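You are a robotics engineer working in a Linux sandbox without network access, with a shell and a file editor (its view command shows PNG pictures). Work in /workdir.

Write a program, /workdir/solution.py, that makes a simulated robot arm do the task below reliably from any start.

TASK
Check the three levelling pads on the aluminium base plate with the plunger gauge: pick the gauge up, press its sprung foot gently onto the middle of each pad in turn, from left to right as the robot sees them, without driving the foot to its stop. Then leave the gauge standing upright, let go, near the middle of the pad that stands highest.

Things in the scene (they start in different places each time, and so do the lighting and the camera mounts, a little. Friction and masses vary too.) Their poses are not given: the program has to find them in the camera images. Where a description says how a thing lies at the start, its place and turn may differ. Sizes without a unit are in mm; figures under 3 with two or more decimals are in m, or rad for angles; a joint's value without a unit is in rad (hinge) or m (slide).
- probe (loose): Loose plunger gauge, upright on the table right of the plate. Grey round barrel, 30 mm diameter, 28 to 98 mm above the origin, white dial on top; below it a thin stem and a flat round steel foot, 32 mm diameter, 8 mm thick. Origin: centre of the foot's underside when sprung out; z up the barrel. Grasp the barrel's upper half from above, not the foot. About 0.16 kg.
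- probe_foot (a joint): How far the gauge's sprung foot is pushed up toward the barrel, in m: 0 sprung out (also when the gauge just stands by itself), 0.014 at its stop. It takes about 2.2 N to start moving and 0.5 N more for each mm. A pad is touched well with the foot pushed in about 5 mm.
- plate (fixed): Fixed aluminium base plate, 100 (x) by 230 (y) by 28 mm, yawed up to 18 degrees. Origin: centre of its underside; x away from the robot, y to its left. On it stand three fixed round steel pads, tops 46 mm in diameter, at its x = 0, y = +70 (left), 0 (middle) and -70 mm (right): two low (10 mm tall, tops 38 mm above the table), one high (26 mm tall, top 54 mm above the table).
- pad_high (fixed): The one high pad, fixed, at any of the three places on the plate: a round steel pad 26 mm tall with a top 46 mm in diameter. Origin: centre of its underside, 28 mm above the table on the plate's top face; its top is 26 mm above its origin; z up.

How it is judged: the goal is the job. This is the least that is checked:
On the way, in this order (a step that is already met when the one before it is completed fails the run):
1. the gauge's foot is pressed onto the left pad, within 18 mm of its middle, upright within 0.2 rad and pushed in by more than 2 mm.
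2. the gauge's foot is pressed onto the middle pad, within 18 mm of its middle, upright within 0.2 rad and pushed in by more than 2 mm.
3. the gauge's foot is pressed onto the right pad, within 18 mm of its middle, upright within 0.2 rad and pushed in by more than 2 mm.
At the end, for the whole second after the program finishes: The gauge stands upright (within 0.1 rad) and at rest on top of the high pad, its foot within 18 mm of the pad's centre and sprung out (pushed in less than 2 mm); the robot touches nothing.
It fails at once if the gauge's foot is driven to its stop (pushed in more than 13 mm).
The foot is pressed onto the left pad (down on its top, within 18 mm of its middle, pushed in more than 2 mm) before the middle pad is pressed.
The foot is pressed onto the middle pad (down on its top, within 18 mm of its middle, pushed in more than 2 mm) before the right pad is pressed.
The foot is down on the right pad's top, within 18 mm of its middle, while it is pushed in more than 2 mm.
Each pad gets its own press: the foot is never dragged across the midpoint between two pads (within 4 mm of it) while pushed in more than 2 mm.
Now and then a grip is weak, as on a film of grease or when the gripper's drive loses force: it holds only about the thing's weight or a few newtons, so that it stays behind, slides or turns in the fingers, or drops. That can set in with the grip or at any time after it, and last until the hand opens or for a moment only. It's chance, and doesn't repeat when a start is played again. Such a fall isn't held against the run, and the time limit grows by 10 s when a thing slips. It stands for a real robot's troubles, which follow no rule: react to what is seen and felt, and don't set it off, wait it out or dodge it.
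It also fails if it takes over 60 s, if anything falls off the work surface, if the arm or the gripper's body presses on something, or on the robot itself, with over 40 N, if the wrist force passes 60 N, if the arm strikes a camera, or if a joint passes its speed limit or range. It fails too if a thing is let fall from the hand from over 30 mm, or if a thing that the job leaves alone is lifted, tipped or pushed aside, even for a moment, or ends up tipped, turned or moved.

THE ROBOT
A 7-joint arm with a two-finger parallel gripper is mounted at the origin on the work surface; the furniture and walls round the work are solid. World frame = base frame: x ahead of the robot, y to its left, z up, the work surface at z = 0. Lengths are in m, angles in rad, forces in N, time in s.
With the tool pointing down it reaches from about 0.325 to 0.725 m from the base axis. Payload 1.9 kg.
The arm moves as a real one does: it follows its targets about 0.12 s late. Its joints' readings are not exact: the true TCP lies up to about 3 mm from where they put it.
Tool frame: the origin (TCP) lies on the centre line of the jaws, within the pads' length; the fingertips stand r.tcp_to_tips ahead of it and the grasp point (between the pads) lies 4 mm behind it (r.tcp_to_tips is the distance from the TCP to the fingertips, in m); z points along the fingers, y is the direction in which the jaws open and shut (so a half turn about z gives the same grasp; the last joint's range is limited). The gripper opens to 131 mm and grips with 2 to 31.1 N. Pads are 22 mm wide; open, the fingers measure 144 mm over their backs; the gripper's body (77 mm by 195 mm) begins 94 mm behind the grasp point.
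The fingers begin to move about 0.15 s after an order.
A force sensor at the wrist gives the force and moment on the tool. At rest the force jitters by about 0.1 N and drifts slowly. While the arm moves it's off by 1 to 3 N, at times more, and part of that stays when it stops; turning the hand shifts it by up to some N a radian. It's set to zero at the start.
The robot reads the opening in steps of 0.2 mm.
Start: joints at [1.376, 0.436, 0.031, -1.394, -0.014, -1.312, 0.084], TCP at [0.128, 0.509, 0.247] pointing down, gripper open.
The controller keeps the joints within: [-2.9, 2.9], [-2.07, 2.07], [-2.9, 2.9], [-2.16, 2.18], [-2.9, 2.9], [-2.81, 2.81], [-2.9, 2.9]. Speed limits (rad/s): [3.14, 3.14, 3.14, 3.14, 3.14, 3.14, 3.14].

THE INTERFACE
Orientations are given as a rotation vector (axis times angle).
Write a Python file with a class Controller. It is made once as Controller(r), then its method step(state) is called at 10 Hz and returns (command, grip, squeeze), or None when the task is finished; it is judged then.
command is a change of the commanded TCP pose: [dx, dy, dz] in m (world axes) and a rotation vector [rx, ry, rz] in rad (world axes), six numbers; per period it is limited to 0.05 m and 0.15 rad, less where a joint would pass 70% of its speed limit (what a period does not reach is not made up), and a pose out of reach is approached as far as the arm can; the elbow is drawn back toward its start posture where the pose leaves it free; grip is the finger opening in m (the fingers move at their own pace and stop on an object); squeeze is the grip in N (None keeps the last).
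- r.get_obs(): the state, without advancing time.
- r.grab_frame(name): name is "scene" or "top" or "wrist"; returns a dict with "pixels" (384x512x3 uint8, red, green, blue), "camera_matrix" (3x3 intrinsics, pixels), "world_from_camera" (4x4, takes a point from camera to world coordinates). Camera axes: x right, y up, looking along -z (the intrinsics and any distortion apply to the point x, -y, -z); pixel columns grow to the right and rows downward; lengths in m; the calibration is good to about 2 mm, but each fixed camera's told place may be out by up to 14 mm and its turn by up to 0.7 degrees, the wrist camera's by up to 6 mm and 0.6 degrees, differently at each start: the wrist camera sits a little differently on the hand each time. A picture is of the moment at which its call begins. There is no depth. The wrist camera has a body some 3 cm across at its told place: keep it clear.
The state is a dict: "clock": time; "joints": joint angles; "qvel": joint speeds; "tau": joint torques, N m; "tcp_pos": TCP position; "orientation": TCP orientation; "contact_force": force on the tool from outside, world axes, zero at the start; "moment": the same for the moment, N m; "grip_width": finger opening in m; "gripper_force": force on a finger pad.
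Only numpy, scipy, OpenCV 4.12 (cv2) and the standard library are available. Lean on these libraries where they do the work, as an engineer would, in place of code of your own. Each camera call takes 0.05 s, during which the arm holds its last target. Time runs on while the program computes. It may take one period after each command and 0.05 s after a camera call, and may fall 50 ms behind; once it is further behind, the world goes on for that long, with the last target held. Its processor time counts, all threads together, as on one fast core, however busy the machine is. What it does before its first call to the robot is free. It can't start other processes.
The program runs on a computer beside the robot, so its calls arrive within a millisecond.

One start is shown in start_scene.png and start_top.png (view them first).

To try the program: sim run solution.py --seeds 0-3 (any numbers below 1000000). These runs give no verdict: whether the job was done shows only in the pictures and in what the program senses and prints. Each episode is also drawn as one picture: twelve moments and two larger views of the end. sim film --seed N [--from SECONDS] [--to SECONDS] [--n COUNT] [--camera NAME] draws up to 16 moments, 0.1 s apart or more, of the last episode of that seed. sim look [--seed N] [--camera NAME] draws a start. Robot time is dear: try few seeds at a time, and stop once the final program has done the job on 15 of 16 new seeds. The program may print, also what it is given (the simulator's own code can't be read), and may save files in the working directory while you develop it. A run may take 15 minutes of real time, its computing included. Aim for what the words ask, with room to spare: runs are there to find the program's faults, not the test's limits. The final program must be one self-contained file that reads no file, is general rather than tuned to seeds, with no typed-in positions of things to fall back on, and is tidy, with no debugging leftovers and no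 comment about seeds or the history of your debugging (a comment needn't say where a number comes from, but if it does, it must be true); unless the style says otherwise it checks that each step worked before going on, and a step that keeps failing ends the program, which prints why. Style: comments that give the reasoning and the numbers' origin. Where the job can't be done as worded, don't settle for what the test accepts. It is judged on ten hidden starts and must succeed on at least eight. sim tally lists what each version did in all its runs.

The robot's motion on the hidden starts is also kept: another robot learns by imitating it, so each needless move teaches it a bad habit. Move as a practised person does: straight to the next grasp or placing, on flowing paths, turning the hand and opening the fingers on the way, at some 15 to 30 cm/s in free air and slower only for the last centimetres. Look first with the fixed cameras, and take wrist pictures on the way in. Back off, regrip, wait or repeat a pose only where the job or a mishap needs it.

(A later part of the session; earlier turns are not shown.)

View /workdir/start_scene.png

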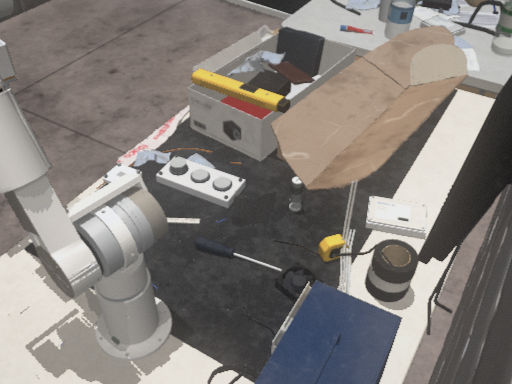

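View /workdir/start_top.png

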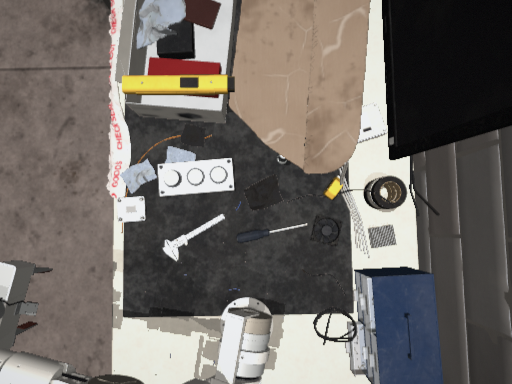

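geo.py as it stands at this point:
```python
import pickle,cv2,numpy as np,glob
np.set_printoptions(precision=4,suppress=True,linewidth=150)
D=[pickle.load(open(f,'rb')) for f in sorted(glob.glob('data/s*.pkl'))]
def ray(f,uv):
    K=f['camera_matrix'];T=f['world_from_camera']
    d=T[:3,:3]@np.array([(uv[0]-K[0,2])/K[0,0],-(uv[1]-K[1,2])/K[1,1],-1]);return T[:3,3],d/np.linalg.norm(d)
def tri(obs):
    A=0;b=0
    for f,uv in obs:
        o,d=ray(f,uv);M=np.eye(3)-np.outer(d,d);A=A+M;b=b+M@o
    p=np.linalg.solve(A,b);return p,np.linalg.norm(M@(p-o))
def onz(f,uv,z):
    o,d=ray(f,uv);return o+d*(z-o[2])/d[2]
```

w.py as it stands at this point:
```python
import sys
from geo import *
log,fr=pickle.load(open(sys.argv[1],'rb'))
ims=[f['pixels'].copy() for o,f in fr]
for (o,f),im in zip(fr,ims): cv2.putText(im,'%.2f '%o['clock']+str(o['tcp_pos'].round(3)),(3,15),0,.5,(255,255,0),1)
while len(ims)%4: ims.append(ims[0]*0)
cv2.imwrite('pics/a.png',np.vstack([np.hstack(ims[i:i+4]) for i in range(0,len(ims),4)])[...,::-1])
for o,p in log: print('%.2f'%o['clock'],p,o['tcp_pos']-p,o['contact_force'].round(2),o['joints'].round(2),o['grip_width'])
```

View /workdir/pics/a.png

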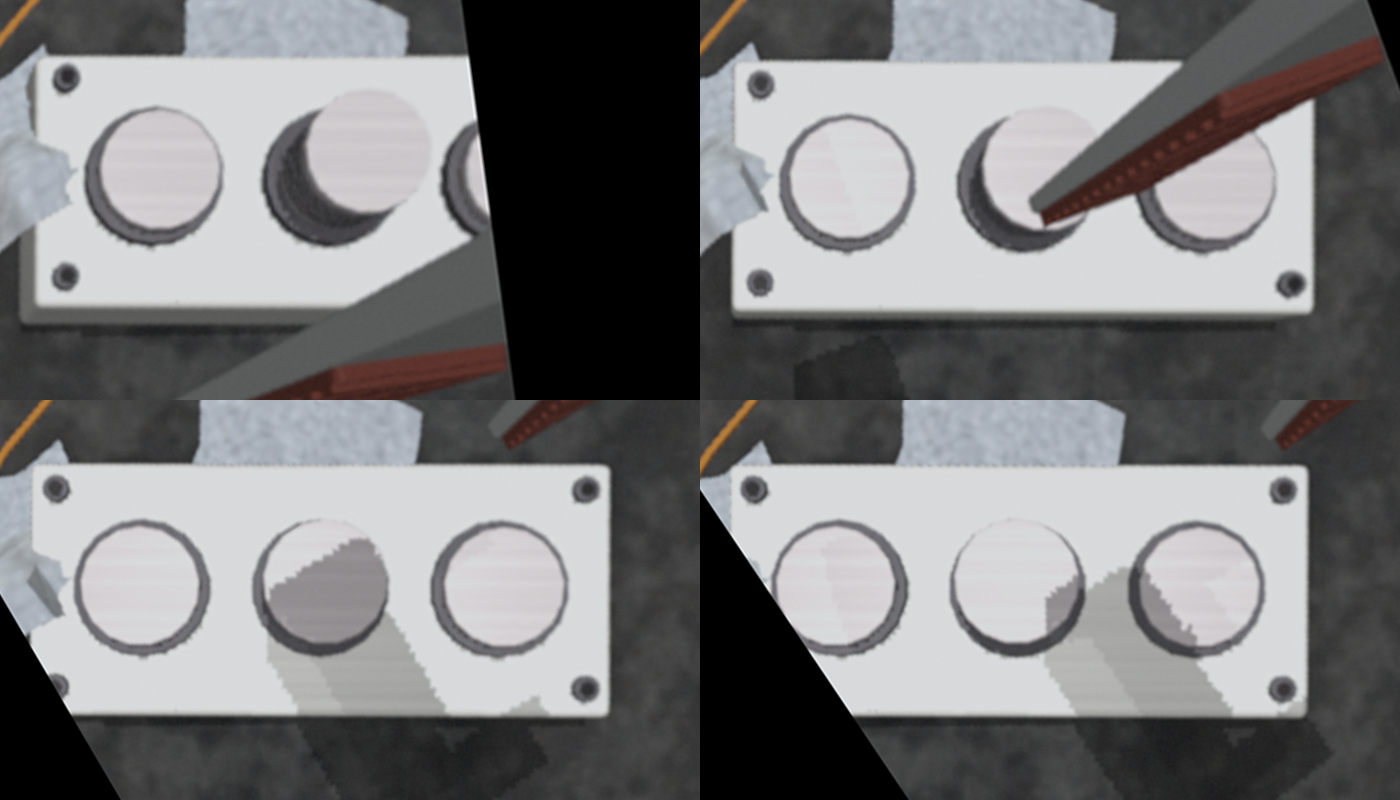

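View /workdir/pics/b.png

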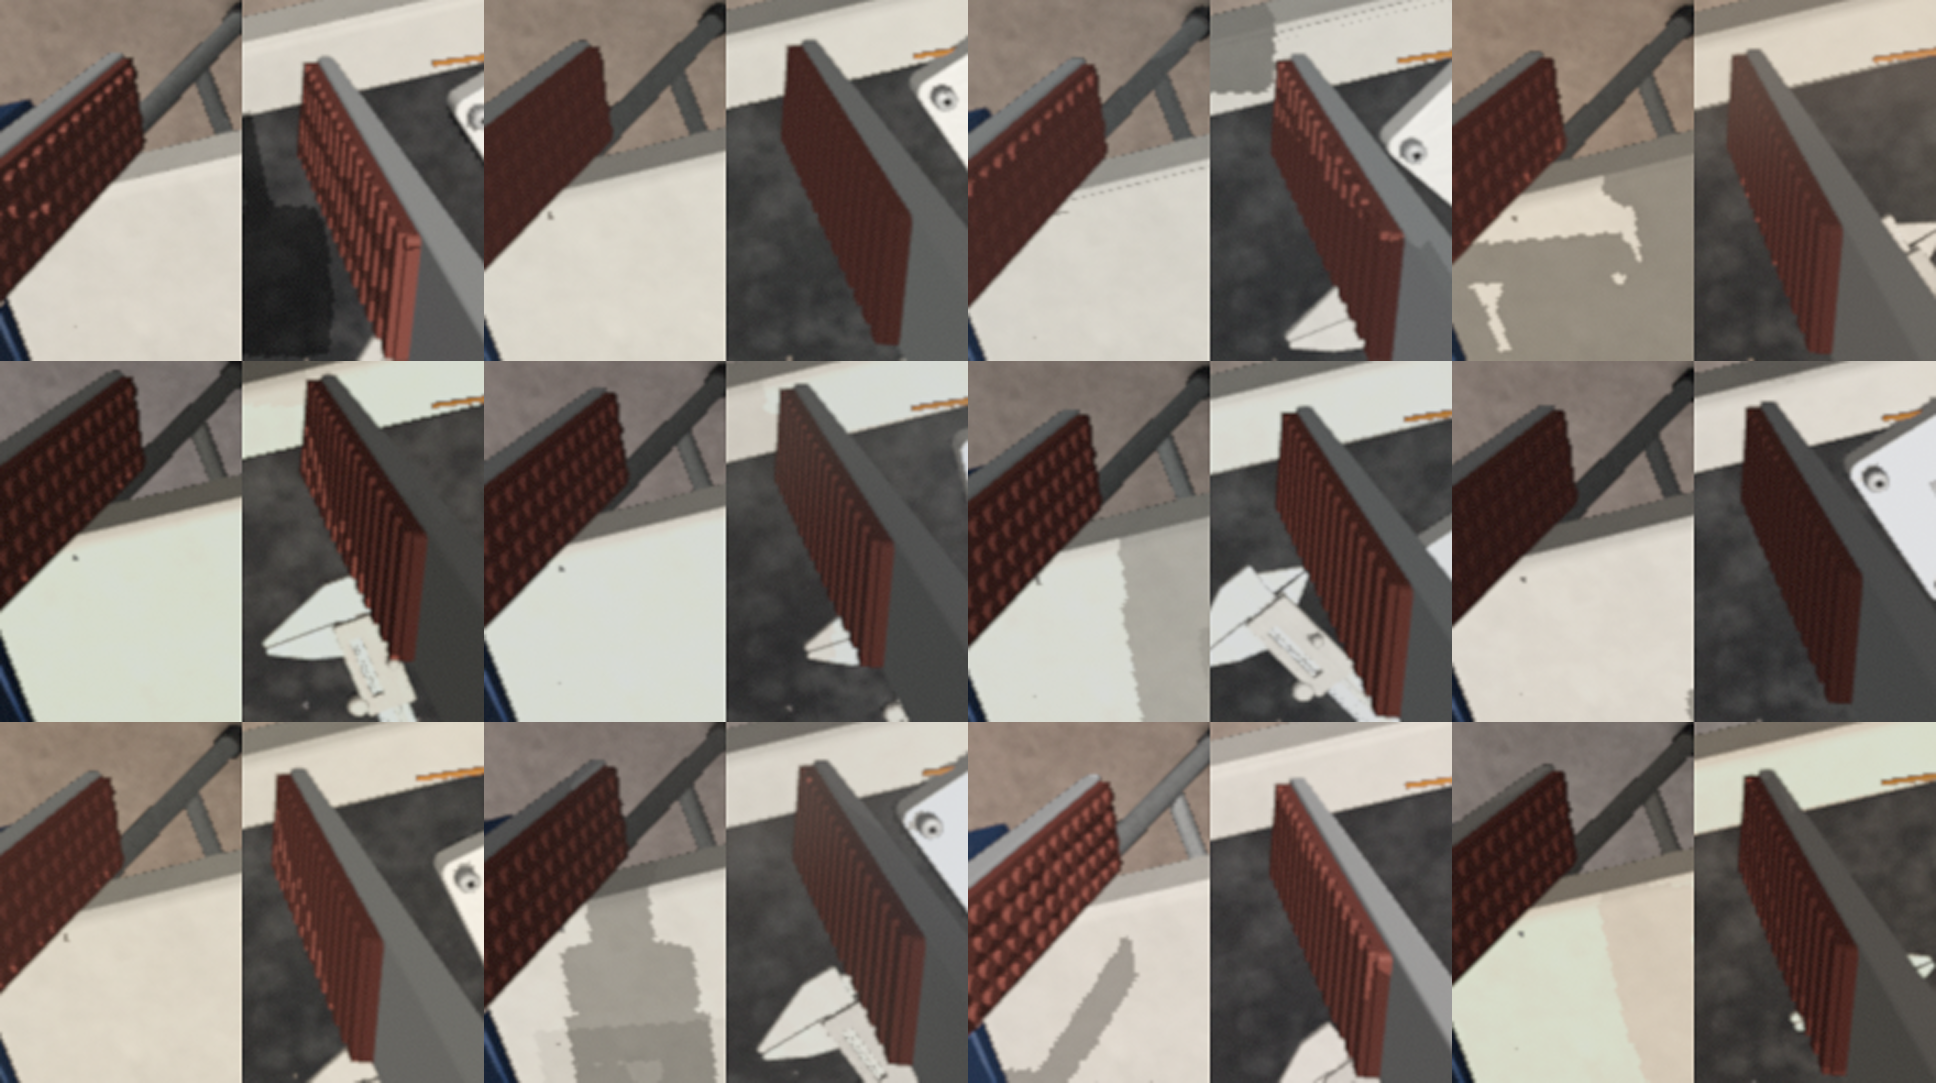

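```bash
cd /workdir; cat > per.py <<'E'
import cv2, numpy as np
from scipy.spatial.transform import Rotation
cv2.setNumThreads(1)
UP=np.array([0,0,1.])
PLATE_TOP=.028;PAD_R=.023;LOW_TOP=.038;HIGH_TOP=.054;PAD_Y=(.07,0,-.07);FLANGE_R=.027
def unit(v): return v/np.linalg.norm(v,axis=-1,keepdims=True)
class View:
    def __init__(s,frame,shift=np.zeros(3)):
        s.rgb=frame['pixels'];s.K=frame['camera_matrix'];T=frame['world_from_camera']
        s.R=T[:3,:3];s.eye=T[:3,3]+shift
        s.light=np.log(cv2.cvtColor(s.rgb,cv2.COLOR_RGB2GRAY).astype('f4')+20)
    def project(s,P,offsets=np.zeros((1,3))):
        M=s.K@np.diag([1,-1,-1.])@s.R.T
        a=((P-s.eye)@M.T).astype('f4');b=(offsets@M.T).astype('f4')
        w=1/np.maximum(b[:,2,None]+a[:,2],1e-3)
        return (b[:,0,None]+a[:,0])*w,(b[:,1,None]+a[:,1])*w
    def vote(s,outline,offsets,gap,img=None,scale=.25):
        P,N,W=outline[:,:3],outline[:,3:6],outline[:,6].astype('f4')
        img=s.light if img is None else img
        img=cv2.GaussianBlur(img,(0,0),.5*gap)
        n=unit((np.array(s.project(P+1e-3*N))-s.project(P))[:,0].T).astype('f4')*gap
        u,v=s.project(P,offsets)
        a,b=(cv2.remap(img,u+k*n[:,0],v+k*n[:,1],cv2.INTER_LINEAR,borderValue=np.nan) for k in (-1,1))
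        d=np.nan_to_num(a-b,copy=False)
        return (d/(np.abs(d)+scale))@W/np.abs(W).sum()
def edge(P,N,w):
    return np.column_stack([P,np.broadcast_to(N,P.shape),np.full(len(P),w)])
def line(a,b,N,n,w=1.): return edge(np.linspace(a,b,n),N,w)
def ring(c,r,n,w=1.):
    t=np.arange(n)*2*np.pi/n;N=np.column_stack([np.cos(t),np.sin(t),0*t]);return edge(c+r*N,N,w)
def grid(h,step,hz=0):
    a=np.arange(-h,h+1e-6,step);z=np.arange(-hz,hz+1e-6,step)
    return np.stack(np.meshgrid(a,a,z,indexing='ij'),-1).reshape(-1,3)
def plate_outline(view,c,yaw,high=None,n=6):
    ex,ey=Rotation.from_euler('z',yaw).as_matrix().T[:2];t=c+PLATE_TOP*UP
    parts=[]
    for k in (1,-1):
        parts+=[line(t+k*.05*ex-.105*ey,t+k*.05*ex+.105*ey,k*ex,2*n),line(t+k*.115*ey-.04*ex,t+k*.115*ey+.04*ex,k*ey,n)]
    if high is not None:
        for i,y in enumerate(PAD_Y):
            top=c+y*ey+(HIGH_TOP if i==high else LOW_TOP)*UP
            rim=ring(top,PAD_R,4*n);fl=ring(t+y*ey,FLANGE_R,4*n,-1)
            drop=lambda P,z:P+(P-view.eye)*((z-P[:,2])/(P[:,2]-view.eye[2]))[:,None]
            inner=np.linalg.norm(drop(rim[:,:3],PLATE_TOP)-t-y*ey,axis=1)<FLANGE_R-.001
            facing=((view.eye-top)@rim[:,3:6].T>0)
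            free=np.linalg.norm(drop(fl[:,:3],top[2])-top,axis=1)>PAD_R+.001
            parts+=[rim[inner|facing],fl[free&(((view.eye-top)@fl[:,3:6].T>0)|(np.linalg.norm(drop(fl[:,:3],top[2])-top,axis=1)<FLANGE_R+.004))]]
    return np.vstack(parts)
def fit_plate(view,c,yaw,reach,px):
    """px: size of a pixel at the plate"""
    def best(c,yaws,high,off,gap):
        S=np.array([view.vote(plate_outline(view,c,y,high),off,gap) for y in yaws]);i,j=np.unravel_index(S.argmax(),S.shape)
        return S[i,j],c+off[j],yaws[i]
    _,c,yaw=best(c,yaw+np.array([-.04,0,.04]),None,grid(reach,.003),max(1.5,.003/px))
    out=[best(c,yaw+np.array([-.02,0,.02]),h,grid(.004,.001),max(1,.001/px)) for h in range(3)]
    sc=np.array([o[0] for o in out]);return (sc,)+out[sc.argmax()][1:]
def find_plate(top):
    off=grid(.72,.008);r=np.hypot(off[:,0],off[:,1]);off=off[(r>.35)&(r<.7)&(off[:,0]>abs(off[:,1]))]
    c0=np.array([.5,0,0]);yaws=np.radians(np.linspace(-18,18,7))
    S=np.array([top.vote(plate_outline(top,c0,y,None,4),off-c0,2.) for y in yaws]);i,j=np.unravel_index(S.argmax(),S.shape)
    return off[j],yaws[i],S.max(),S[:,np.linalg.norm(off-off[j],axis=1)>.04].max()
def pad_outline(pos,R,w,x=.011,z=.008,th=.004):
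    parts=[]
    for k in (1,-1):
        y=k*w/2
        parts+=[line([-x+.002,y,z],[x-.002,y,z],[0,0,1],8),line([-x,y,z-.002],[-x,y,z-.025],[-1,0,0],8),line([x,y+k*th,z-.002],[x,y+k*th,z-.025],[1,k,0],8),line([x,y+k*.001,z],[x,y+k*(th-.001),z],[0,0,1],2)]
    o=np.vstack(parts);o[:,:3]=o[:,:3]@R.T+pos;o[:,3:6]=o[:,3:6]@R.T;return o
def redness(rgb):
    f=np.log(rgb.astype('f4')+5);return f[...,0]-f[...,1]
def draw(view,o,im,k=3):
    u,v=view.project(o[:,:3])
    for a,b,w in zip(u[0],v[0],o[:,6]): cv2.circle(im,(int((a+.5)*k),int((b+.5)*k)),1,(0,255,0) if w>0 else (255,0,255),-1)
E
cat > t1.py <<'E'
from geo import *;from per import *;import time
for i,d in enumerate(D):
    t=time.process_time();top,sc=View(d['top']),View(d['scene']);c,y,s1,s2=find_plate(top);t1=time.process_time()
    a=fit_plate(top,c,y,.009,.003);b=fit_plate(sc,a[1],a[2],.04,.003);t2=time.process_time()
    o=d['obs'];R=Rotation.from_rotvec(o['orientation']).as_matrix();w=View(d['wrist']);off=grid(.008,.001,.008)
    S=w.vote(pad_outline(o['tcp_pos'],R,o['grip_width']),off@R.T,2,redness(w.rgb),.3)
    print(i,'%.2f %.2f'%(s1,s2),a[0].round(2),a[1][:2],'%.2f'%a[2],b[0].round(2),(b[1]-a[1])[:2],'%.2f'%b[2],'%.2f %.2f'%(t1-t,t2-t1),off[S.argmax()]*1e3,S.max().round(2))
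    if i in(0,1):
        im=cv2.resize(w.rgb,None,fx=3,fy=3,interpolation=cv2.INTER_CUBIC);draw(w,pad_outline(o['tcp_pos']+R@off[S.argmax()],R,o['grip_width']),im);globals()['im%d'%i]=im[600:]
cv2.imwrite('pics/a.png',np.vstack([im0,im1])[...,::-1])
E
python3 t1.py
```

View /workdir/pics/a.png

```text
0 0.70 0.44 [0.54 0.57 0.53] [0.549 0.212] -0.16 [0.51 0.63 0.51] [-0.018  0.01 ] -0.16 0.08 0.08 [-6.  2. -1.] 0.36
1 0.70 0.48 [0.52 0.52 0.53] [0.459 0.103] 0.08 [0.45 0.45 0.6 ] [-0.005  0.013] 0.10 0.01 0.02 [-2.  1. -5.] 0.34
2 0.71 0.47 [0.5  0.52 0.48] [0.433 0.176] -0.21 [0.44 0.56 0.44] [-0.005  0.   ] -0.21 0.01 0.02 [-6.  2. -4.] 0.33
3 0.68 0.49 [0.52 0.48 0.49] [0.499 0.101] 0.27 [0.59 0.46 0.46] [ 0.015 -0.015] 0.27 0.01 0.02 [-5. -3. -4.] 0.29
4 0.73 0.52 [0.53 0.55 0.51] [0.504 0.091] -0.06 [0.48 0.64 0.48] [-0.004  0.002] -0.04 0.01 0.02 [2. 2. 0.] 0.37
5 0.52 0.42 [0.52 0.47 0.47] [0.463 0.246] -0.17 [0.56 0.42 0.43] [-0.003  0.003] -0.15 0.01 0.02 [-1.  1.  2.] 0.29
6 0.63 0.46 [0.49 0.52 0.47] [0.442 0.189] 0.00 [0.47 0.62 0.47] [0.013 0.023] 0.00 0.01 0.02 [-3.  2. -6.] 0.35
7 0.63 0.49 [0.5  0.49 0.5 ] [0.453 0.054] -0.08 [0.36 0.36 0.49] [-0.013  0.001] -0.10 0.01 0.02 [-3. -1. -4.] 0.34
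8 0.56 0.48 [0.42 0.42 0.4 ] [0.444 0.061] -0.12 [0.17 0.16 0.15] [0.021 0.039] -0.14 0.01 0.02 [-6. -3.  1.] 0.35
9 0.74 0.45 [0.57 0.52 0.53] [0.44  0.097] 0.19 [0.59 0.45 0.46] [-0.014  0.009] 0.21 0.01 0.02 [-2.  3. -3.] 0.26
10 0.74 0.58 [0.55 0.54 0.56] [0.461 0.085] -0.19 [0.48 0.48 0.61] [-0.003 -0.006] -0.17 0.01 0.02 [-7.  3.  1.] 0.38
11 0.72 0.51 [0.53 0.56 0.53] [0.456 0.075] 0.19 [0.45 0.59 0.46] [0.016 0.002] 0.21 0.01 0.02 [-3. -1. -3.] 0.38
12 0.67 0.47 [0.52 0.48 0.48] [0.422 0.098] -0.12 [0.51 0.38 0.41] [ 0.    -0.016] -0.10 0.01 0.02 [ 0.  0. -6.] 0.37
13 0.71 0.44 [0.51 0.54 0.5 ] [0.48  0.204] 0.23 [0.44 0.56 0.44] [0.007 0.009] 0.23 0.01 0.02 [-4.  2. -3.] 0.31
14 0.62 0.49 [0.52 0.47 0.47] [0.548 0.069] -0.06 [0.65 0.5  0.5 ] [-0.011 -0.008] -0.06 0.01 0.02 [-2.  4. -4.] 0.31
15 0.65 0.40 [0.48 0.51 0.46] [0.456 0.214] -0.17 [0.46 0.63 0.46] [ 0.001 -0.014] -0.19 0.01 0.02 [-1. -5. -6.] 0.25
16 0.58 0.48 [0.49 0.48 0.52] [0.472 0.238] -0.02 [0.23 0.24 0.27] [0.019 0.   ] -0.02 0.01 0.02 [ 2.  0. -6.] 0.37
17 0.51 0.45 [0.44 0.44 0.49] [0.479 0.254] -0.17 [0.12 0.12 0.14] [ 0.007 -0.024] -0.19 0.01 0.02 [-5.  2. -6.] 0.33
18 0.67 0.53 [0.56 0.52 0.54] [0.52  0.022] -0.04 [0.66 0.51 0.51] [0.009 0.016] -0.04 0.01 0.02 [-5.  0. -5.] 0.26
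19 0.55 0.45 [0.49 0.44 0.44] [0.43  0.264] -0.17 [0.11 0.09 0.09] [-0.033 -0.024] -0.17 0.01 0.02 [-3. -2. -2.] 0.34
20 0.70 0.47 [0.51 0.51 0.53] [0.533 0.175] -0.15 [0.45 0.44 0.59] [0.007 0.003] -0.17 0.01 0.02 [ 0.  1. -3.] 0.36
21 0.68 0.39 [0.5  0.54 0.48] [0.429 0.134] 0.06 [0.41 0.51 0.41] [0.016 0.004] 0.06 0.01 0.02 [-2.  1. -4.] 0.35
22 0.70 0.45 [0.53 0.54 0.52] [0.476 0.012] 0.12 [0.39 0.54 0.45] [-0.02   0.001] 0.12 0.01 0.02 [-4.  2.  0.] 0.35
23 0.70 0.60 [0.55 0.54 0.56] [0.516 0.077] -0.14 [0.46 0.46 0.59] [0.    0.013] -0.14 0.01 0.02 [-3.  1. -7.] 0.35
24 0.70 0.52 [0.5  0.49 0.51] [0.482 0.073] 0.14 [0.45 0.45 0.6 ] [0.    0.007] 0.16 0.01 0.02 [-7. -1. -4.] 0.36
25 0.69 0.41 [0.49 0.51 0.48] [0.516 0.159] -0.02 [0.48 0.58 0.48] [ 0.003 -0.017] -0.04 0.01 0.02 [-5. -3. -3.] 0.34
26 0.64 0.47 [0.54 0.49 0.49] [0.473 0.248] 0.06 [0.61 0.46 0.45] [-0.003 -0.013] 0.06 0.01 0.02 [ 3. -4. -1.] 0.35
27 0.74 0.63 [0.57 0.53 0.53] [0.506 0.084] -0.02 [0.63 0.49 0.49] [-0.006  0.011] -0.04 0.01 0.02 [-2.  5.  1.] 0.36
28 0.65 0.44 [0.55 0.5  0.49] [0.4   0.204] 0.10 [0.56 0.43 0.43] [0.021 0.004] 0.08 0.01 0.02 [-6.  0.  0.] 0.32
29 0.68 0.48 [0.47 0.47 0.49] [0.447 0.156] -0.06 [0.45 0.45 0.59] [ 0.024 -0.01 ] -0.06 0.01 0.02 [-6.  1. -5.] 0.34
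30 0.76 0.54 [0.56 0.56 0.58] [0.48  0.102] -0.17 [0.47 0.47 0.61] [-0.011 -0.011] -0.19 0.01 0.02 [ 1. -2.  0.] 0.35
31 0.78 0.48 [0.56 0.55 0.58] [0.529 0.141] 0.02 [0.51 0.51 0.64] [-0.02   0.001] 0.04 0.01 0.02 [ 1.  5. -2.] 0.35
```

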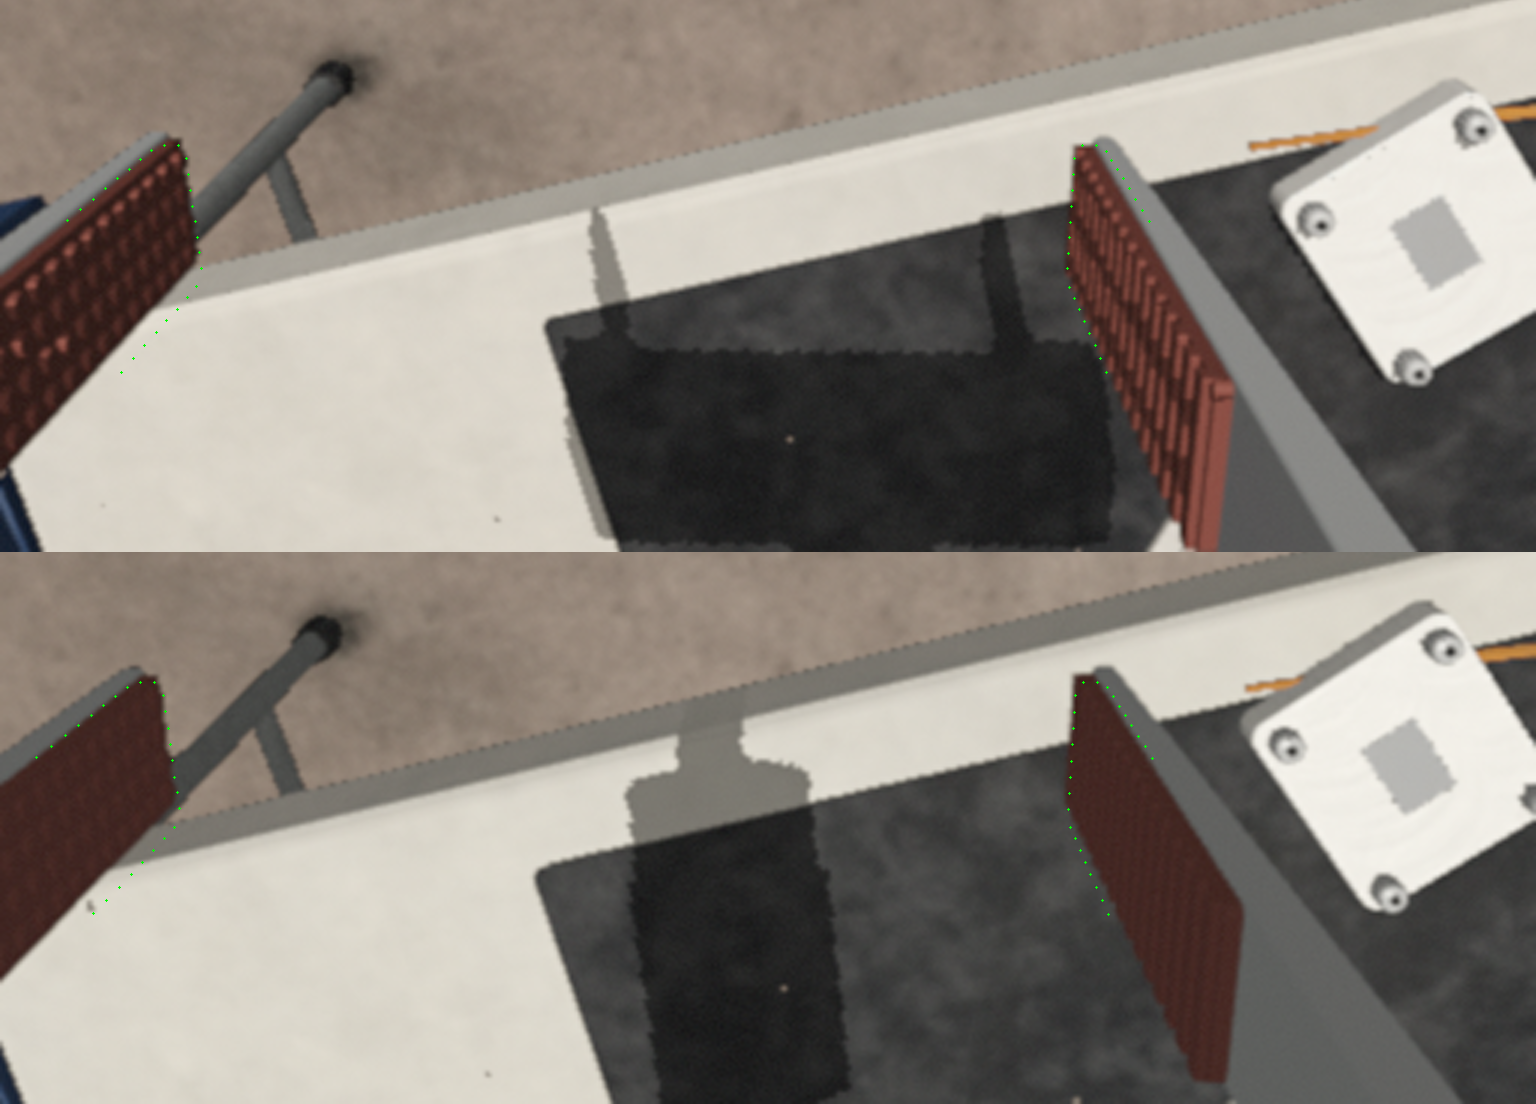

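```bash
cd /workdir; python3 - <<'E'
import re
s=open('per.py').read()
s=s.replace("    _,c,yaw=best(c,yaw+np.array([-.04,0,.04]),None,grid(reach,.003),max(1.5,.003/px))","    _,c,yaw=best(c,yaw+np.array([-.04,0,.04]),-1,grid(reach,.003),max(1.,.002/px))")
open('per.py','w').write(s)
E
python3 t1.py | cut -c1-100 | sed -n '8,20p'
cat > t2.py <<'E'
from geo import *;from per import *
off=grid(.008,.001,.008)
V=[(View(d['wrist']),redness(d['wrist']['pixels']),d['obs'],Rotation.from_rotvec(d['obs']['orientation']).as_matrix()) for d in D]
for x in (.009,.0095,.010,.0105):
  for th in (.002,.003,.004):
   for dw in (0,):
    r=[]
    for w,red,o,R in V:
        S=w.vote(pad_outline(o['tcp_pos'],R,o['grip_width']+dw,x,.008,th),off@R.T,2,red,.3);r.append(np.r_[off[S.argmax()]*1e3,S.max()])
    print(x,th,dw,np.mean(r,0),np.std(r,0))
E
python3 t2.py
```

```text
7 0.63 0.49 [0.5  0.49 0.5 ] [0.453 0.054] -0.08 [0.37 0.37 0.5 ] [-0.013  0.   ] -0.08 0.02 0.02 [-
8 0.56 0.48 [0.42 0.42 0.4 ] [0.444 0.061] -0.12 [0.27 0.38 0.35] [0.017 0.009] -0.12 0.02 0.02 [-6.
9 0.74 0.45 [0.57 0.52 0.53] [0.44  0.097] 0.19 [0.59 0.46 0.46] [-0.013  0.009] 0.19 0.02 0.02 [-2.
10 0.74 0.58 [0.55 0.54 0.56] [0.461 0.085] -0.19 [0.48 0.48 0.61] [-0.003 -0.006] -0.17 0.02 0.02 [
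11 0.72 0.51 [0.53 0.56 0.53] [0.456 0.075] 0.19 [0.45 0.59 0.46] [0.016 0.002] 0.21 0.02 0.02 [-3. 
12 0.67 0.47 [0.52 0.48 0.48] [0.422 0.098] -0.12 [0.51 0.38 0.41] [ 0.    -0.016] -0.10 0.02 0.02 [
13 0.71 0.44 [0.51 0.54 0.5 ] [0.48  0.204] 0.23 [0.44 0.56 0.44] [0.007 0.009] 0.23 0.02 0.02 [-4. 
14 0.62 0.49 [0.52 0.47 0.47] [0.548 0.069] -0.06 [0.65 0.5  0.5 ] [-0.011 -0.008] -0.06 0.02 0.02 [
15 0.65 0.40 [0.48 0.51 0.46] [0.456 0.214] -0.17 [0.46 0.63 0.46] [ 0.001 -0.014] -0.19 0.02 0.02 [
16 0.58 0.48 [0.49 0.48 0.52] [0.472 0.238] -0.02 [0.46 0.46 0.58] [0.018 0.008] -0.02 0.02 0.02 [ 2
17 0.51 0.45 [0.44 0.44 0.49] [0.479 0.254] -0.17 [0.43 0.43 0.56] [ 0.008 -0.01 ] -0.17 0.01 0.02 [
18 0.67 0.53 [0.56 0.52 0.54] [0.52  0.022] -0.04 [0.66 0.51 0.51] [0.009 0.016] -0.04 0.02 0.02 [-5
19 0.55 0.45 [0.49 0.44 0.44] [0.43  0.264] -0.17 [0.56 0.43 0.42] [-0.032 -0.01 ] -0.17 0.02 0.02 [
0.009 0.002 0 [-0.2812  0.5    -3.3125  0.4207] [2.6009 2.5495 2.5179 0.0423]
0.009 0.003 0 [-0.8438  0.375  -3.0938  0.4618] [2.6233 2.4969 2.3764 0.0449]
0.009 0.004 0 [-1.4062  0.25   -3.0625  0.4716] [2.5722 2.4749 2.384  0.0461]
0.0095 0.002 0 [-0.4062  0.4375 -3.5938  0.4677] [2.5355 2.4614 2.422  0.0436]
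0.0095 0.003 0 [-0.9062  0.4063 -3.3125  0.488 ] [2.6735 2.4477 2.4423 0.0454]
0.0095 0.004 0 [-1.4062  0.2188 -2.9688  0.4668] [2.5722 2.4841 2.4172 0.0456]
0.01 0.002 0 [-0.5625  0.4063 -3.5625  0.4837] [2.5117 2.4477 2.4741 0.0435]
0.01 0.003 0 [-1.0625  0.4063 -3.3125  0.4791] [2.6802 2.4477 2.4423 0.0446]
0.01 0.004 0 [-1.625   0.2813 -3.      0.4303] [2.6546 2.4525 2.4749 0.0412]
0.0105 0.002 0 [-0.6562  0.4375 -3.8125  0.4627] [2.6174 2.4614 2.493  0.0421]
0.0105 0.003 0 [-1.3438  0.4062 -3.4062  0.437 ] [2.6996 2.4604 2.5231 0.0405]
0.0105 0.004 0 [-2.0625  0.375  -3.0625  0.3757] [2.8167 2.5094 2.3971 0.0361]
```

```bash
cd /workdir; sed -i 's/x=.011,z=.008,th=.004/x=.0095,z=.005,th=.003/' per.py; cat >> per.py <<'E'
DIAL_Z=.099;DIAL_R=.0145
def gauge_outline(view,c,n=24):
    toward=unit((view.eye-c)*[1,1,0]);side=np.cross(UP,toward)
    dial=ring(c+DIAL_Z*UP,DIAL_R,n)
    foot=ring(c+.008*UP,.016,n);foot=foot[foot[:,3:6]@toward>-.5]
    return dial,foot
def find_gauge(scene,top,plate,ds,dt):
    off=grid(.72,.003);r=np.hypot(off[:,0],off[:,1]);off=off[(r>.35)&(r<.65)&(off[:,0]>.6*abs(off[:,1]))&(off[:,1]<plate[1]-.13)]
    c0=off.mean(0)
    dial,foot=gauge_outline(scene,c0)
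    return off,scene.vote(dial,off-c0+ds,1.),scene.vote(foot,off-c0+ds,1.),top.vote(gauge_outline(top,c0)[0],off-c0+dt,1.)
E
cat > t3.py <<'E'
from geo import *;from per import *;import time
ims=[]
for i,d in enumerate(D):
    top,sc=View(d['top']),View(d['scene']);c,y,s1,s2=find_plate(top)
    a=fit_plate(top,c,y,.009,.003);b=fit_plate(sc,a[1],a[2],.045,.003)
    m=(a[1]+b[1])/2
    off,A,B,C=find_gauge(sc,top,m,b[1]-m,a[1]-m)
    def pk(S):
        j=S.argmax();far=np.linalg.norm(off-off[j],axis=1)>.03;k=np.where(far,S,-9).argmax();return '%s %.2f / %s %.2f |'%(off[j,:2],S[j],off[k,:2],S[k])
    print(i,pk(A+B),pk(A),pk(B),pk(C))
E
python3 t3.py
```

```text
0 [ 0.39 -0.18] 1.44 / [ 0.477 -0.144] 0.72 | [ 0.39  -0.183] 0.77 / [ 0.312 -0.216] 0.62 | [ 0.474 -0.144] 0.76 / [ 0.387 -0.183] 0.69 | [ 0.393 -0.18 ] 0.80 / [ 0.288 -0.24 ] 0.53 |
1 [ 0.453 -0.156] 1.31 / [ 0.354 -0.318] 0.82 | [ 0.453 -0.156] 0.76 / [ 0.354 -0.318] 0.54 | [ 0.543 -0.12 ] 0.74 / [ 0.435 -0.297] 0.69 | [ 0.45  -0.159] 0.68 / [ 0.381 -0.408] 0.67 |
2 [ 0.51  -0.132] 0.92 / [ 0.465 -0.336] 0.74 | [ 0.423 -0.171] 0.55 / [ 0.255 -0.327] 0.53 | [ 0.51  -0.132] 0.65 / [ 0.435 -0.297] 0.59 | [ 0.384 -0.402] 0.60 / [ 0.273 -0.282] 0.50 |
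3 [ 0.324 -0.318] 0.83 / [ 0.408 -0.297] 0.72 | [ 0.324 -0.318] 0.61 / [ 0.27  -0.237] 0.48 | [ 0.405 -0.297] 0.69 / [ 0.459 -0.276] 0.51 | [ 0.381 -0.39 ] 0.57 / [ 0.33  -0.198] 0.52 |
4 [ 0.486 -0.12 ] 1.48 / [ 0.324 -0.327] 0.76 | [ 0.486 -0.12 ] 0.78 / [ 0.399 -0.159] 0.58 | [ 0.582 -0.078] 0.77 / [ 0.486 -0.12 ] 0.70 | [ 0.375 -0.399] 0.66 / [ 0.327 -0.228] 0.60 |
5 [ 0.36  -0.318] 0.85 / [ 0.345 -0.363] 0.77 | [ 0.36  -0.318] 0.66 / [ 0.246 -0.339] 0.46 | [ 0.441 -0.297] 0.69 / [ 0.315 -0.384] 0.50 | [ 0.366 -0.39 ] 0.68 / [ 0.327 -0.207] 0.55 |
6 [ 0.486 -0.225] 1.40 / [ 0.579 -0.195] 0.75 | [ 0.489 -0.225] 0.75 / [ 0.402 -0.252] 0.58 | [ 0.579 -0.195] 0.75 / [ 0.486 -0.225] 0.66 | [ 0.39  -0.399] 0.59 / [ 0.351 -0.24 ] 0.49 |
7 [ 0.417 -0.18 ] 1.32 / [ 0.507 -0.141] 1.03 | [ 0.42  -0.177] 0.77 / [ 0.336 -0.213] 0.50 | [ 0.51  -0.141] 0.77 / [ 0.426 -0.294] 0.62 | [ 0.423 -0.177] 0.79 / [ 0.381 -0.402] 0.65 |
8 [ 0.411 -0.225] 1.40 / [ 0.465 -0.327] 0.72 | [ 0.414 -0.225] 0.74 / [ 0.33  -0.252] 0.57 | [ 0.504 -0.192] 0.72 / [ 0.411 -0.225] 0.66 | [ 0.414 -0.219] 0.78 / [ 0.39 -0.39] 0.58 |
9 [ 0.453 -0.225] 1.44 / [ 0.543 -0.195] 0.88 | [ 0.453 -0.225] 0.78 / [ 0.369 -0.252] 0.60 | [ 0.546 -0.195] 0.77 / [ 0.438 -0.291] 0.69 | [ 0.387 -0.393] 0.62 / [ 0.327 -0.186] 0.57 |
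10 [ 0.453 -0.135] 1.50 / [ 0.369 -0.171] 1.07 | [ 0.453 -0.135] 0.79 / [ 0.369 -0.171] 0.69 | [ 0.546 -0.096] 0.78 / [ 0.453 -0.135] 0.72 | [ 0.453 -0.135] 0.62 / [ 0.366 -0.405] 0.59 |
11 [ 0.432 -0.288] 1.11 / [ 0.522 -0.264] 0.90 | [ 0.429 -0.288] 0.72 / [ 0.36  -0.321] 0.50 | [ 0.519 -0.264] 0.74 / [ 0.444 -0.3  ] 0.59 | [ 0.39  -0.408] 0.68 / [ 0.426 -0.288] 0.67 |
12 [ 0.495 -0.264] 1.11 / [ 0.588 -0.24 ] 0.87 | [ 0.495 -0.264] 0.65 / [ 0.354 -0.312] 0.53 | [ 0.588 -0.24 ] 0.69 / [ 0.435 -0.291] 0.66 | [ 0.378 -0.399] 0.68 / [ 0.324 -0.207] 0.56 |
13 [ 0.513 -0.168] 0.77 / [ 0.324 -0.537] 0.67 | [ 0.426 -0.201] 0.55 / [ 0.3   -0.429] 0.42 | [ 0.513 -0.168] 0.66 / [ 0.432 -0.282] 0.58 | [ 0.387 -0.384] 0.56 / [ 0.324 -0.219] 0.56 |
14 [ 0.417 -0.168] 1.41 / [ 0.51  -0.132] 0.86 | [ 0.417 -0.168] 0.77 / [ 0.336 -0.201] 0.56 | [ 0.507 -0.132] 0.76 / [ 0.414 -0.171] 0.65 | [ 0.42  -0.168] 0.78 / [ 0.387 -0.399] 0.57 |
15 [ 0.408 -0.246] 1.49 / [ 0.438 -0.426] 0.74 | [ 0.408 -0.246] 0.78 / [ 0.324 -0.273] 0.63 | [ 0.498 -0.216] 0.77 / [ 0.408 -0.246] 0.71 | [ 0.417 -0.246] 0.77 / [ 0.384 -0.405] 0.57 |
16 [ 0.324 -0.294] 1.14 / [ 0.327 -0.543] 0.74 | [ 0.321 -0.294] 0.72 / [ 0.351 -0.309] 0.51 | [ 0.399 -0.27 ] 0.72 / [ 0.435 -0.285] 0.62 | [ 0.318 -0.288] 0.56 / [ 0.378 -0.387] 0.54 |
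17 [ 0.408 -0.24 ] 1.40 / [ 0.465 -0.333] 0.71 | [ 0.408 -0.24 ] 0.75 / [ 0.354 -0.315] 0.54 | [ 0.495 -0.213] 0.74 / [ 0.432 -0.294] 0.64 | [ 0.417 -0.234] 0.79 / [ 0.39  -0.393] 0.67 |
18 [ 0.441 -0.258] 1.38 / [ 0.537 -0.225] 0.79 | [ 0.441 -0.258] 0.78 / [ 0.357 -0.285] 0.54 | [ 0.531 -0.228] 0.76 / [ 0.426 -0.297] 0.65 | [ 0.378 -0.405] 0.66 / [ 0.318 -0.198] 0.58 |
19 [ 0.42  -0.189] 1.45 / [ 0.321 -0.315] 0.89 | [ 0.42  -0.189] 0.77 / [ 0.342 -0.222] 0.62 | [ 0.507 -0.153] 0.77 / [ 0.42  -0.189] 0.68 | [ 0.42  -0.189] 0.78 / [ 0.378 -0.39 ] 0.67 |
20 [ 0.423 -0.195] 1.46 / [ 0.333 -0.324] 0.93 | [ 0.426 -0.195] 0.77 / [ 0.345 -0.228] 0.62 | [ 0.51  -0.162] 0.78 / [ 0.423 -0.195] 0.70 | [ 0.426 -0.189] 0.80 / [ 0.396 -0.393] 0.63 |
21 [ 0.411 -0.204] 1.43 / [ 0.504 -0.168] 0.96 | [ 0.411 -0.204] 0.75 / [ 0.327 -0.237] 0.68 | [ 0.408 -0.207] 0.75 / [ 0.501 -0.171] 0.73 | [ 0.414 -0.207] 0.79 / [ 0.309 -0.198] 0.47 |
22 [ 0.396 -0.21 ] 1.43 / [ 0.486 -0.177] 0.85 | [ 0.396 -0.21 ] 0.76 / [ 0.315 -0.24 ] 0.55 | [ 0.483 -0.18 ] 0.75 / [ 0.396 -0.21 ] 0.67 | [ 0.396 -0.213] 0.80 / [ 0.366 -0.408] 0.65 |
23 [ 0.426 -0.156] 1.46 / [ 0.522 -0.114] 0.73 | [ 0.426 -0.156] 0.75 / [ 0.342 -0.195] 0.62 | [ 0.516 -0.114] 0.74 / [ 0.426 -0.156] 0.71 | [ 0.426 -0.153] 0.80 / [ 0.378 -0.405] 0.53 |
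24 [ 0.363 -0.204] 1.47 / [ 0.45  -0.171] 0.85 | [ 0.363 -0.204] 0.78 / [ 0.285 -0.234] 0.58 | [ 0.45  -0.171] 0.76 / [ 0.363 -0.204] 0.69 | [ 0.363 -0.201] 0.79 / [ 0.366 -0.39 ] 0.67 |
25 [ 0.36  -0.327] 1.03 / [ 0.318 -0.366] 0.72 | [ 0.36  -0.327] 0.71 / [ 0.384 -0.366] 0.50 | [ 0.444 -0.306] 0.75 / [ 0.579 -0.129] 0.50 | [ 0.369 -0.327] 0.52 / [ 0.375 -0.411] 0.42 |
26 [ 0.528 -0.3  ] 0.96 / [ 0.441 -0.411] 0.81 | [ 0.435 -0.321] 0.63 / [ 0.345 -0.3  ] 0.56 | [ 0.528 -0.3  ] 0.71 / [ 0.426 -0.279] 0.68 | [ 0.372 -0.39 ] 0.68 / [ 0.462 -0.453] 0.50 |
27 [ 0.483 -0.084] 1.42 / [ 0.573 -0.042] 0.94 | [ 0.483 -0.084] 0.77 / [ 0.399 -0.126] 0.61 | [ 0.576 -0.042] 0.76 / [ 0.48  -0.087] 0.68 | [ 0.486 -0.084] 0.80 / [ 0.39  -0.402] 0.65 |
28 [ 0.345 -0.27 ] 1.48 / [ 0.318 -0.33 ] 0.77 | [ 0.345 -0.27 ] 0.77 / [ 0.27  -0.294] 0.62 | [ 0.423 -0.243] 0.75 / [ 0.342 -0.27 ] 0.74 | [ 0.348 -0.27 ] 0.79 / [ 0.384 -0.405] 0.57 |
29 [ 0.411 -0.258] 1.39 / [ 0.354 -0.372] 0.75 | [ 0.411 -0.255] 0.77 / [ 0.333 -0.282] 0.61 | [ 0.495 -0.228] 0.76 / [ 0.408 -0.258] 0.68 | [ 0.42  -0.252] 0.79 / [ 0.396 -0.402] 0.65 |
30 [ 0.477 -0.147] 0.94 / [ 0.342 -0.3  ] 0.89 | [ 0.393 -0.18 ] 0.58 / [ 0.381 -0.042] 0.53 | [ 0.477 -0.147] 0.66 / [ 0.423 -0.279] 0.64 | [ 0.378 -0.393] 0.60 / [ 0.312 -0.204] 0.56 |
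31 [ 0.435 -0.144] 1.34 / [ 0.474 -0.327] 0.77 | [ 0.435 -0.144] 0.76 / [ 0.351 -0.183] 0.56 | [ 0.525 -0.102] 0.76 / [ 0.444 -0.291] 0.65 | [ 0.432 -0.144] 0.81 / [ 0.348 -0.234] 0.62 |
```

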